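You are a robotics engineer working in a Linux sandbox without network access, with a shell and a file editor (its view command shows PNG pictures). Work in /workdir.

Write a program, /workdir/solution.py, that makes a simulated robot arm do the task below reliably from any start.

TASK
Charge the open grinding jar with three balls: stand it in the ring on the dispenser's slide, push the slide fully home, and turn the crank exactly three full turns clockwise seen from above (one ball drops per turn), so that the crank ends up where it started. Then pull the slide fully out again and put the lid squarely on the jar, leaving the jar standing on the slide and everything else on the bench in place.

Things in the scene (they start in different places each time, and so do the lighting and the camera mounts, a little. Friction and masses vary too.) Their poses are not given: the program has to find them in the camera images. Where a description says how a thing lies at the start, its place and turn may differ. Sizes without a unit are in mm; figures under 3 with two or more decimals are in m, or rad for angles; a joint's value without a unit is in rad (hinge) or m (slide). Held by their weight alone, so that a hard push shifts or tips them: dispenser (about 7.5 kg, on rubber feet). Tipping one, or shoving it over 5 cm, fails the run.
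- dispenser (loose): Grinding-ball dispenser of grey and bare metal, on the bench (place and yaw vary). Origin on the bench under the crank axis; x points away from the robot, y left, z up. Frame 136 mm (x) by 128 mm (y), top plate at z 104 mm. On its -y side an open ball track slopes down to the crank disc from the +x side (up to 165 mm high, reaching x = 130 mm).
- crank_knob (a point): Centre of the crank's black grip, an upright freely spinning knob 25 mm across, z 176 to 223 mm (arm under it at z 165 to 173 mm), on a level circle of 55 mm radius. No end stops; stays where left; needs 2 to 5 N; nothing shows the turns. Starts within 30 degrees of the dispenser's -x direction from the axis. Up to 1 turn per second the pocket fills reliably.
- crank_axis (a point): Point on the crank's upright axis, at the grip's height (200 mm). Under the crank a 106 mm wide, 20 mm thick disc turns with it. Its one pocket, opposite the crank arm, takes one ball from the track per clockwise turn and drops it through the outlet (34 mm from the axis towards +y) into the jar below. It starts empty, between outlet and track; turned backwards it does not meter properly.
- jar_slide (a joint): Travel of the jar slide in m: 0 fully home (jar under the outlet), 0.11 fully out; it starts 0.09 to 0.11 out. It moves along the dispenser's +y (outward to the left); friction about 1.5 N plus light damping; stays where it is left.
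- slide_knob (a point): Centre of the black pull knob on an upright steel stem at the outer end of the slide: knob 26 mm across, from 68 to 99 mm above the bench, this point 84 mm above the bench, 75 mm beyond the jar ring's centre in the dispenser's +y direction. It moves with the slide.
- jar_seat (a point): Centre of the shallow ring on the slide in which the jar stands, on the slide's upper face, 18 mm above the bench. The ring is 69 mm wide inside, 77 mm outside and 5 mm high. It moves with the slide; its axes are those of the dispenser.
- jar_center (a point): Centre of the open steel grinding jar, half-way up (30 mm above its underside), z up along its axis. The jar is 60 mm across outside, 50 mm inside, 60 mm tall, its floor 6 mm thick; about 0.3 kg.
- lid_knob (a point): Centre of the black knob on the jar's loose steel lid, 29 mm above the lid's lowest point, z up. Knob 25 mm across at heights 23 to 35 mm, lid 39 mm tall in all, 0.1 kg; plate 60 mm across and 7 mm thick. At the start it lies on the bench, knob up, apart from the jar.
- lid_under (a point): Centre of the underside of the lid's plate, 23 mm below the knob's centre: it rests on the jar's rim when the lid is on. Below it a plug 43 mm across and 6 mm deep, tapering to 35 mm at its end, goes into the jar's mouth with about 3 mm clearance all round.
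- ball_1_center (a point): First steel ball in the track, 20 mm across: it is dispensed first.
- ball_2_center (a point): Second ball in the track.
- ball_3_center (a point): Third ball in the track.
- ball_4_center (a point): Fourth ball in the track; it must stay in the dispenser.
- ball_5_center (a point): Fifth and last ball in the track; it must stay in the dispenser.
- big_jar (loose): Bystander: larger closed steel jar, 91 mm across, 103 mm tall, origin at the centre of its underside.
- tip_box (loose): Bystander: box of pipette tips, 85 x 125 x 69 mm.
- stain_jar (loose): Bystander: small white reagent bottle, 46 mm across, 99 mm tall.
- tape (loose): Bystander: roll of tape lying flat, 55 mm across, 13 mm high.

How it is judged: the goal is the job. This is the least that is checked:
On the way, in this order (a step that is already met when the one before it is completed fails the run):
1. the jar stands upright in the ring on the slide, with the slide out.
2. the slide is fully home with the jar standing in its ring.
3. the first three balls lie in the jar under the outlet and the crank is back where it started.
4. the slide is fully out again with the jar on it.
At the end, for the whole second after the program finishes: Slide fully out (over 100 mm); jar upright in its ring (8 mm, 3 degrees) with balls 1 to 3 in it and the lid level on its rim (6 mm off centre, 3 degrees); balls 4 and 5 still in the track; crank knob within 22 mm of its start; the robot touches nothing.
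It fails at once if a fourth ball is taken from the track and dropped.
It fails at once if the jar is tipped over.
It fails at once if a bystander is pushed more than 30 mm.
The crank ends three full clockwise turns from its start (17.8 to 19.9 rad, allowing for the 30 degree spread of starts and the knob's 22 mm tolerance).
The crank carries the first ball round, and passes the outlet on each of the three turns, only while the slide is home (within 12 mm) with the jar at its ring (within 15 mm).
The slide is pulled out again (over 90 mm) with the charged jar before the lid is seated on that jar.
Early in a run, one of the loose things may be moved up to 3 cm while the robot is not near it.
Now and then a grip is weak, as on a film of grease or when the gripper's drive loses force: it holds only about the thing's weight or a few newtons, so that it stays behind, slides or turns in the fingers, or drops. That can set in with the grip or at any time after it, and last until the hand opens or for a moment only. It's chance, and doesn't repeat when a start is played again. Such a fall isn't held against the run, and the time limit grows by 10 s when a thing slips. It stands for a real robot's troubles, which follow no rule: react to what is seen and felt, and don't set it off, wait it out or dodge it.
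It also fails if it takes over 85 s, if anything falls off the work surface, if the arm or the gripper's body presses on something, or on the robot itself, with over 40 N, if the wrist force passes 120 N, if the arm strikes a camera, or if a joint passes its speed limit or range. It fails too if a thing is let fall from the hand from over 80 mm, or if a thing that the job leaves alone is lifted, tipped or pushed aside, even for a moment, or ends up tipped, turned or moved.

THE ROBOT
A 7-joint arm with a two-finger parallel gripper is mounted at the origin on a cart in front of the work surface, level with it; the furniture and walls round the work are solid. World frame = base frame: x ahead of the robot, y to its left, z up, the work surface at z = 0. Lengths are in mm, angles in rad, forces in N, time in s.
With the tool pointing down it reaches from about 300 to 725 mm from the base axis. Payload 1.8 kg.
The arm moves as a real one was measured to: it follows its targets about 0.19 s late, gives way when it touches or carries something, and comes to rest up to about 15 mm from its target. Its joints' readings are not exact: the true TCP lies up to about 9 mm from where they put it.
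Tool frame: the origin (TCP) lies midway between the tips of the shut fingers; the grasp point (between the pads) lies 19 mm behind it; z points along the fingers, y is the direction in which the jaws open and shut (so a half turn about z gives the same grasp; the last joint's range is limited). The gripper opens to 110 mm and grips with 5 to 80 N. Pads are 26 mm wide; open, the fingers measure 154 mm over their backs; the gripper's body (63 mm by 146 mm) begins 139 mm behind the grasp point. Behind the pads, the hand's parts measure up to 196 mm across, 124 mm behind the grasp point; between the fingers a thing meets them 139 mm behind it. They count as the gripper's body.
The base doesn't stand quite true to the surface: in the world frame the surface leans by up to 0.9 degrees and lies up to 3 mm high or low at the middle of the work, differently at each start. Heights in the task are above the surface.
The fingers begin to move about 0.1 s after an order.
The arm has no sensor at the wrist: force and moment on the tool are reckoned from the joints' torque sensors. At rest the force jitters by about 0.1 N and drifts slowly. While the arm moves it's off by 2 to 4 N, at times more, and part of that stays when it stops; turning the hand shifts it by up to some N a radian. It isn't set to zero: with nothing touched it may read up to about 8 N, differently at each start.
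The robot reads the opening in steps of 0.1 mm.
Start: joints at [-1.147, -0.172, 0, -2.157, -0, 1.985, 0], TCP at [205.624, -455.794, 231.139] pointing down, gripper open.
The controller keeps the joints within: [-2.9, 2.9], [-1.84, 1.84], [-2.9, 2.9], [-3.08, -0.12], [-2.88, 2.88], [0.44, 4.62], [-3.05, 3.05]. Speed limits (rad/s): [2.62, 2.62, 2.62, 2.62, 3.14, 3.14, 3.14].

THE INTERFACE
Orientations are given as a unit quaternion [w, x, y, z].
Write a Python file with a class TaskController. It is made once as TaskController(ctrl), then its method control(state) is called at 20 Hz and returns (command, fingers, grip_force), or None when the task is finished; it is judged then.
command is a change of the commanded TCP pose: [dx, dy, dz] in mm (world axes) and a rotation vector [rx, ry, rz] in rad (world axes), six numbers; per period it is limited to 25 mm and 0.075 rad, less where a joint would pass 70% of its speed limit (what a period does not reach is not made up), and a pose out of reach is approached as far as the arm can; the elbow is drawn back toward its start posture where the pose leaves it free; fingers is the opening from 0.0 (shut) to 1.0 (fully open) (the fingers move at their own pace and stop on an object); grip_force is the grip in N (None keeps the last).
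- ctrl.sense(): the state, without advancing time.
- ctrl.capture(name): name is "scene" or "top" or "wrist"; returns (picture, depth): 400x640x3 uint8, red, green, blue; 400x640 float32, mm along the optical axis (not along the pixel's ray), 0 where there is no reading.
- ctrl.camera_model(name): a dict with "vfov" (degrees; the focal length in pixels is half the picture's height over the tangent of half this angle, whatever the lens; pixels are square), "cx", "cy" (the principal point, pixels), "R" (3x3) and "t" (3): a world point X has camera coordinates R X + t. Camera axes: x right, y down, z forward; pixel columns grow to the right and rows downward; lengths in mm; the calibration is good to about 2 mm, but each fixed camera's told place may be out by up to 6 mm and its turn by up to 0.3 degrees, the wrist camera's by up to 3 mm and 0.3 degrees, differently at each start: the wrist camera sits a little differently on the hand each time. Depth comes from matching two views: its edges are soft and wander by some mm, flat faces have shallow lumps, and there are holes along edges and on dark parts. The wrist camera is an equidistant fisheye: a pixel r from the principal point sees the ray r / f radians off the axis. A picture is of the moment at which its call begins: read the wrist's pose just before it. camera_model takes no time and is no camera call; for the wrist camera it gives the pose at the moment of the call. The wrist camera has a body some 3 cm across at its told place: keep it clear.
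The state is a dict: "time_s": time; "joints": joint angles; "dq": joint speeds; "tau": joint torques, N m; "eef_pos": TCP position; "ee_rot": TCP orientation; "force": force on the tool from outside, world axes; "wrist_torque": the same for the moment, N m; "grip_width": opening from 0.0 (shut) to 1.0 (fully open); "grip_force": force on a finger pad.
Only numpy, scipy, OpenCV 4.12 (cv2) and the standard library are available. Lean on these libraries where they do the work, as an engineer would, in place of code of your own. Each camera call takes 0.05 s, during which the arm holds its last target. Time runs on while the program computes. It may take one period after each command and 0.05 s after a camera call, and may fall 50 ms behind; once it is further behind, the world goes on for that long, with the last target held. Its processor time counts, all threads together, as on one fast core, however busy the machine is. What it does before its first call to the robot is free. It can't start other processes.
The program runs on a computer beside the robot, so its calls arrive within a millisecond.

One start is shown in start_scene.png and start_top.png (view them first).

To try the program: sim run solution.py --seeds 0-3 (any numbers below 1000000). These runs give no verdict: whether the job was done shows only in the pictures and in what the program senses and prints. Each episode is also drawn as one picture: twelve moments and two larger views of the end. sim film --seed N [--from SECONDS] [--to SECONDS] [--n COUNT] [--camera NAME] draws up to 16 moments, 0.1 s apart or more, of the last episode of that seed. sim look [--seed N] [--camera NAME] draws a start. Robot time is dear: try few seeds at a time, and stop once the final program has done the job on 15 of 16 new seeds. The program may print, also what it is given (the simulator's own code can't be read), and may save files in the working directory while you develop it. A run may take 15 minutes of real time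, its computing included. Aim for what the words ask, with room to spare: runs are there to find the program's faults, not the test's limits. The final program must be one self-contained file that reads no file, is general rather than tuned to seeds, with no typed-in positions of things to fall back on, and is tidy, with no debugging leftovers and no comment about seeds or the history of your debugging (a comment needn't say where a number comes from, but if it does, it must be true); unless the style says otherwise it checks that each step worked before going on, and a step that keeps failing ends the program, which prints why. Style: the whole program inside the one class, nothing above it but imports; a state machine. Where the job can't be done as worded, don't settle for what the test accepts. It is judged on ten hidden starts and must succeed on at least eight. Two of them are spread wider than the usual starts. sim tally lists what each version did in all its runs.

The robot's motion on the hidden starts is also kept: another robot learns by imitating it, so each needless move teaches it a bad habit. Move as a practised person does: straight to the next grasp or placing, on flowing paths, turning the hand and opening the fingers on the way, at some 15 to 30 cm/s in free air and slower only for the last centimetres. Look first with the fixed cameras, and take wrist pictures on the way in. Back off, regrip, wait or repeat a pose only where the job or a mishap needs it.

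View /workdir/start_scene.png

View /workdir/start_top.png

```bash
cd /workdir; ls -la; sim --help; sim run --help; sim look --help; sim film --help; nproc; python3 -V; python3 -c "import matplotlib; print(matplotlib.__version__)"
```

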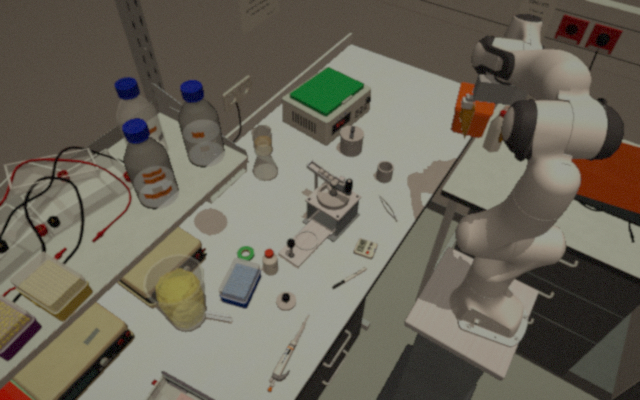

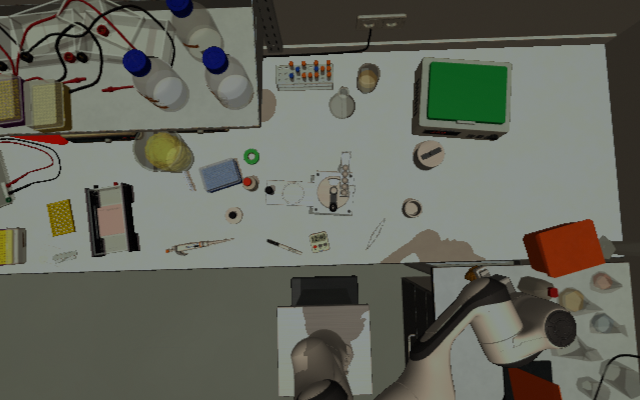

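```text
total 688
drwxr-xr-x  3 agent agent   4096 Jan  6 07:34 .
drwxr-xr-x 23 root  root    4096 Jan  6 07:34 ..
drwxr-xr-x  2 agent agent   4096 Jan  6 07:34 pics
-rw-r--r--  1 agent agent 403750 Jan  1  1970 start_scene.png
-rw-r--r--  1 agent agent 284313 Jan  1  1970 start_top.png
usage: sim [-h] {run,look,film,tally} ...

positional arguments:
  {run,look,film,tally}

options:
  -h, --help            show this help message and exit
usage: sim run [-h] [--seeds SEEDS] [--film] program

positional arguments:
  program

options:
  -h, --help     show this help message and exit
  --seeds SEEDS
  --film
usage: sim look [-h] [--seed SEED] [--camera CAMERA]

options:
  -h, --help       show this help message and exit
  --seed SEED
  --camera CAMERA
usage: sim film [-h] [--seed SEED] [--from START] [--to STOP] [--n N]
                [--camera CAMERA]

options:
  -h, --help       show this help message and exit
  --seed SEED
  --from START
  --to STOP
  --n N
  --camera CAMERA
4
Python 3.13.15
Traceback (most recent call last):
  File "<string>", line 1, in <module>
    import matplotlib; print(matplotlib.__version__)
    ^^^^^^^^^^^^^^^^^
ModuleNotFoundError: No module named 'matplotlib'
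```

```bash
cd /workdir; mkdir -p data dev; cat > dev/grab.py <<'E'
import numpy as np, pickle, time, os
class TaskController:
    def __init__(s, ctrl):
        s.c=ctrl
    def control(s, st):
        d={'st':st}
        for n in ('top','scene','wrist'):
            m=s.c.camera_model(n); d[n]=(m,)+tuple(s.c.capture(n))
        d['top2']=(s.c.camera_model('top'),)+tuple(s.c.capture('top'))
        k=len([f for f in os.listdir('/workdir/data') if f.startswith('g')])
        fn='/workdir/data/g%d_%d.pkl'%(int(abs(d['top'][0]['t'][0])*1000),0)
        pickle.dump(d,open(fn,'wb'))
        print(fn, st, [d[n][0] for n in ('top','scene','wrist')])
        return None
E
time sim run dev/grab.py --seeds 0-1; ls -la data pics; sim tally
```

```text
seed 0: ran (1.5 s)
  peaks (forces smoothed over 0.04 s; joint_speed as a share of its limit): {'wrist_N': 0.06, 'joint_speed': 0.0}
  printed:
    /workdir/data/g10358_0.pkl {'time_s': 0.0, 'joints': array([-1.14700307e+00, -1.72445402e-01,  1.70952536e-04, -2.15575136e+00,
           -4.56480509e-08,  1.98526180e+00,  1.92574628e-05]), 'dq': array([-0.00247755, -0.00113441, -0.00216848, -0.00019311,  0.001246  ,
            0.00287278,  0.00081737]), 'tau': array([ -1.66963231, -28.63468869,  -1.82224562,  27.34775135,
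             0.34631564,   3.36180633,   0.10489831]), 'eef_pos': array([ 205.93081661, -456.27996631,  231.97261279]), 'ee_rot': array([ 5.42859377e-04,  8.40046351e-01, -5.42513753e-01,  8.13542359e-04]), 'force': array([ 2.10255577,  2.43826406, -3.98184525]), 'wrist_torque': array([ 0.37142066, -0.15776631,  0.09828039]), 'grip_force': 0.0, 'grip_width': 0.9995294117647058} [{'vfov': 50.962244482744346, 'cx': 318.9943048014723, 'cy': 198.59559718723406, 'R': array([[ 0.00266767, -0.99997492, -0.00656068],
           [-0.99543123, -0.00202925, -0.09545972],
           [ 0.09544401,  0.00678536, -0.99541167]]), 't': array([  10.35826232,  550.15364441, 1402.10799598])}, {'vfov': 46.2037356728162, 'cx': 320.7186658877013, 'cy': 196.35963032445332, 'R': array([[-0.87561001, -0.48260284, -0.02004035],
           [-0.35782426,  0.67596992, -0.64422548],
           [ 0.32445172, -0.55691935, -0.76457303]]), 't': array([ 435.23528628,  279.29004996, 1409.38555274])}, {'vfov': 65.70646984690485, 'cx': 326.24337596334186, 'cy': 195.50230496405527, 'R': array([[-9.11328353e-01, -4.11680213e-01, -1.87787421e-04],
           [-3.99721654e-01,  8.84746598e-01,  2.39679071e-01],
           [-9.85049865e-02,  2.18501395e-01, -9.70852156e-01]]), 't': array([-17.96135274, 455.25093121, 578.7807318 ])}]
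seed 1: ran (1.5 s)
  peaks (forces smoothed over 0.04 s; joint_speed as a share of its limit): {'wrist_N': 0.06, 'joint_speed': 0.0}
  printed:
    /workdir/data/g3732_0.pkl {'time_s': 0.0, 'joints': array([-1.14699786e+00, -1.72436981e-01,  1.21901418e-04, -2.15576525e+00,
            3.26338146e-06,  1.98529265e+00, -5.15508289e-06]), 'dq': array([-2.22929685e-03,  4.67154655e-05,  2.57874955e-03,  2.16241156e-03,
            1.60544809e-03,  1.63783387e-03,  1.05558056e-03]), 'tau': array([  1.09716348, -27.61581266,   1.03439544,  24.84236033,
             0.87908604,   2.3393076 ,  -0.04341389]), 'eef_pos': array([ 205.9144066 , -456.29172071,  231.9645555 ]), 'ee_rot': array([ 5.40394155e-04,  8.40040913e-01, -5.42522166e-01,  8.20214956e-04]), 'force': array([-0.07972894, -3.46727708, -1.05760677]), 'wrist_torque': array([-0.00338243,  0.00710088, -0.04436084]), 'grip_force': 0.0, 'grip_width': 0.9995294117647058} [{'vfov': 50.962244482744346, 'cx': 318.9943048014723, 'cy': 198.59559718723406, 'R': array([[-0.01919986, -0.9997958 ,  0.00630192],
           [-0.99808686,  0.01879577, -0.05890108],
           [ 0.0587706 , -0.00742076, -0.99824393]]), 't': array([   3.732832  ,  515.12897172, 1414.32463161])}, {'vfov': 46.2037356728162, 'cx': 320.7186658877013, 'cy': 196.35963032445332, 'R': array([[-0.85088663, -0.52530058,  0.00715852],
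           [-0.40508433,  0.64736104, -0.64562401],
           [ 0.33451252, -0.55225265, -0.76362189]]), 't': array([ 477.19962533,  297.45930236, 1408.81626058])}, {'vfov': 65.70646984690485, 'cx': 326.24337596334186, 'cy': 195.50230496405527, 'R': array([[-9.11344254e-01, -4.11645010e-01, -1.93229528e-04],
           [-3.99688637e-01,  8.84761435e-01,  2.39679364e-01],
           [-9.84918519e-02,  2.18507643e-01, -9.70852082e-01]]), 't': array([-17.95756977, 455.25013279, 578.78060969])}]
2 run
data:
total 14016
drwxr-xr-x 2 agent agent    4096 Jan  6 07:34 .
drwxr-xr-x 5 agent agent    4096 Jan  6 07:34 ..
-rw-r--r-- 1 agent agent 7170031 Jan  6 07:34 g10358_0.pkl
-rw-r--r-- 1 agent agent 7170031 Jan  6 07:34 g3732_0.pkl

pics:
total 8
drwxr-xr-x 2 agent agent 4096 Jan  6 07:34 .
drwxr-xr-x 5 agent agent 4096 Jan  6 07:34 ..
version 1, dev/grab.py: 2 runs, on seeds 0-1; peak wrist force 0 N, highest fall 0 mm, largest shift of a thing to be left alone 0 mm
The program as it stands hasn't run.

real	0m8.165s
user	0m0.018s
sys	0m0.009s
```

```bash
cd /workdir; cat > dev/u.py <<'E'
import numpy as np, cv2, pickle
def rays(m, fish=False):
    f=200/np.tan(np.radians(m['vfov'])/2)
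    u,v=np.meshgrid(np.arange(640.),np.arange(400.))
    x=(u-m['cx'])/f;y=(v-m['cy'])/f
    if fish:
        r=np.hypot(x,y)+1e-9; k=np.tan(np.minimum(r,1.5))/r; x=x*k;y=y*k
    return np.dstack([x,y,np.ones_like(x)])
def cloud(m,d,fish=False):
    return (rays(m,fish)*d[...,None]-m['t'])@m['R']
def hcol(z,lo,hi,valid):
    im=cv2.applyColorMap(np.clip((z-lo)/(hi-lo)*255,0,255).astype(np.uint8),cv2.COLORMAP_TURBO); im[~valid]=0; return im
E
cat > dev/v1.py <<'E'
from u import *
import sys
for k,fn in enumerate(sys.argv[1:]):
    d=pickle.load(open(fn,'rb'))
    m,im,dp=d['top']; P=cloud(m,dp)
    sl=np.s_[120:280,190:470]
    a=cv2.resize(im[sl][...,::-1],None,fx=4,fy=4,interpolation=cv2.INTER_CUBIC)
    b=cv2.resize(hcol(P[...,2],-10,230,dp>0)[sl],None,fx=4,fy=4,interpolation=cv2.INTER_NEAREST)
    cv2.imwrite(f'/workdir/pics/t{k}.png',np.vstack([a,b]))
    m,im,dp=d['scene']; P=cloud(m,dp)
    sl=np.s_[120:320,200:440]
    a=cv2.resize(im[sl][...,::-1],None,fx=3.5,fy=3.5,interpolation=cv2.INTER_CUBIC)
    b=cv2.resize(hcol(P[...,2],-10,230,dp>0)[sl],None,fx=3.5,fy=3.5,interpolation=cv2.INTER_NEAREST)
    cv2.imwrite(f'/workdir/pics/s{k}.png',np.hstack([a,b]))
    m,im,dp=d['wrist']; P=cloud(m,dp,True)
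    cv2.imwrite(f'/workdir/pics/w{k}.png',np.hstack([im[...,::-1],hcol(P[...,2],-10,230,dp>0)]))
    for n in ('top','scene','wrist'):
        m=d[n][0]; print(n,-m['R'].T@m['t'])
E
python3 dev/v1.py data/g10358_0.pkl data/g3732_0.pkl
```

View /workdir/pics/t0.png

View /workdir/pics/s0.png

View /workdir/pics/w0.png

View /workdir/pics/t1.png

```text
top [ 413.78967437    1.96059244 1448.26013544]
scene [  23.75556582  806.16820076 1266.22621513]
wrist [ 222.61775327 -536.64044364  452.79302804]
top [ 431.09442258    4.54518579 1442.15910885]
scene [  55.27220428  836.13218594 1264.43375712]
wrist [ 222.59795103 -536.64789116  452.79282788]
```

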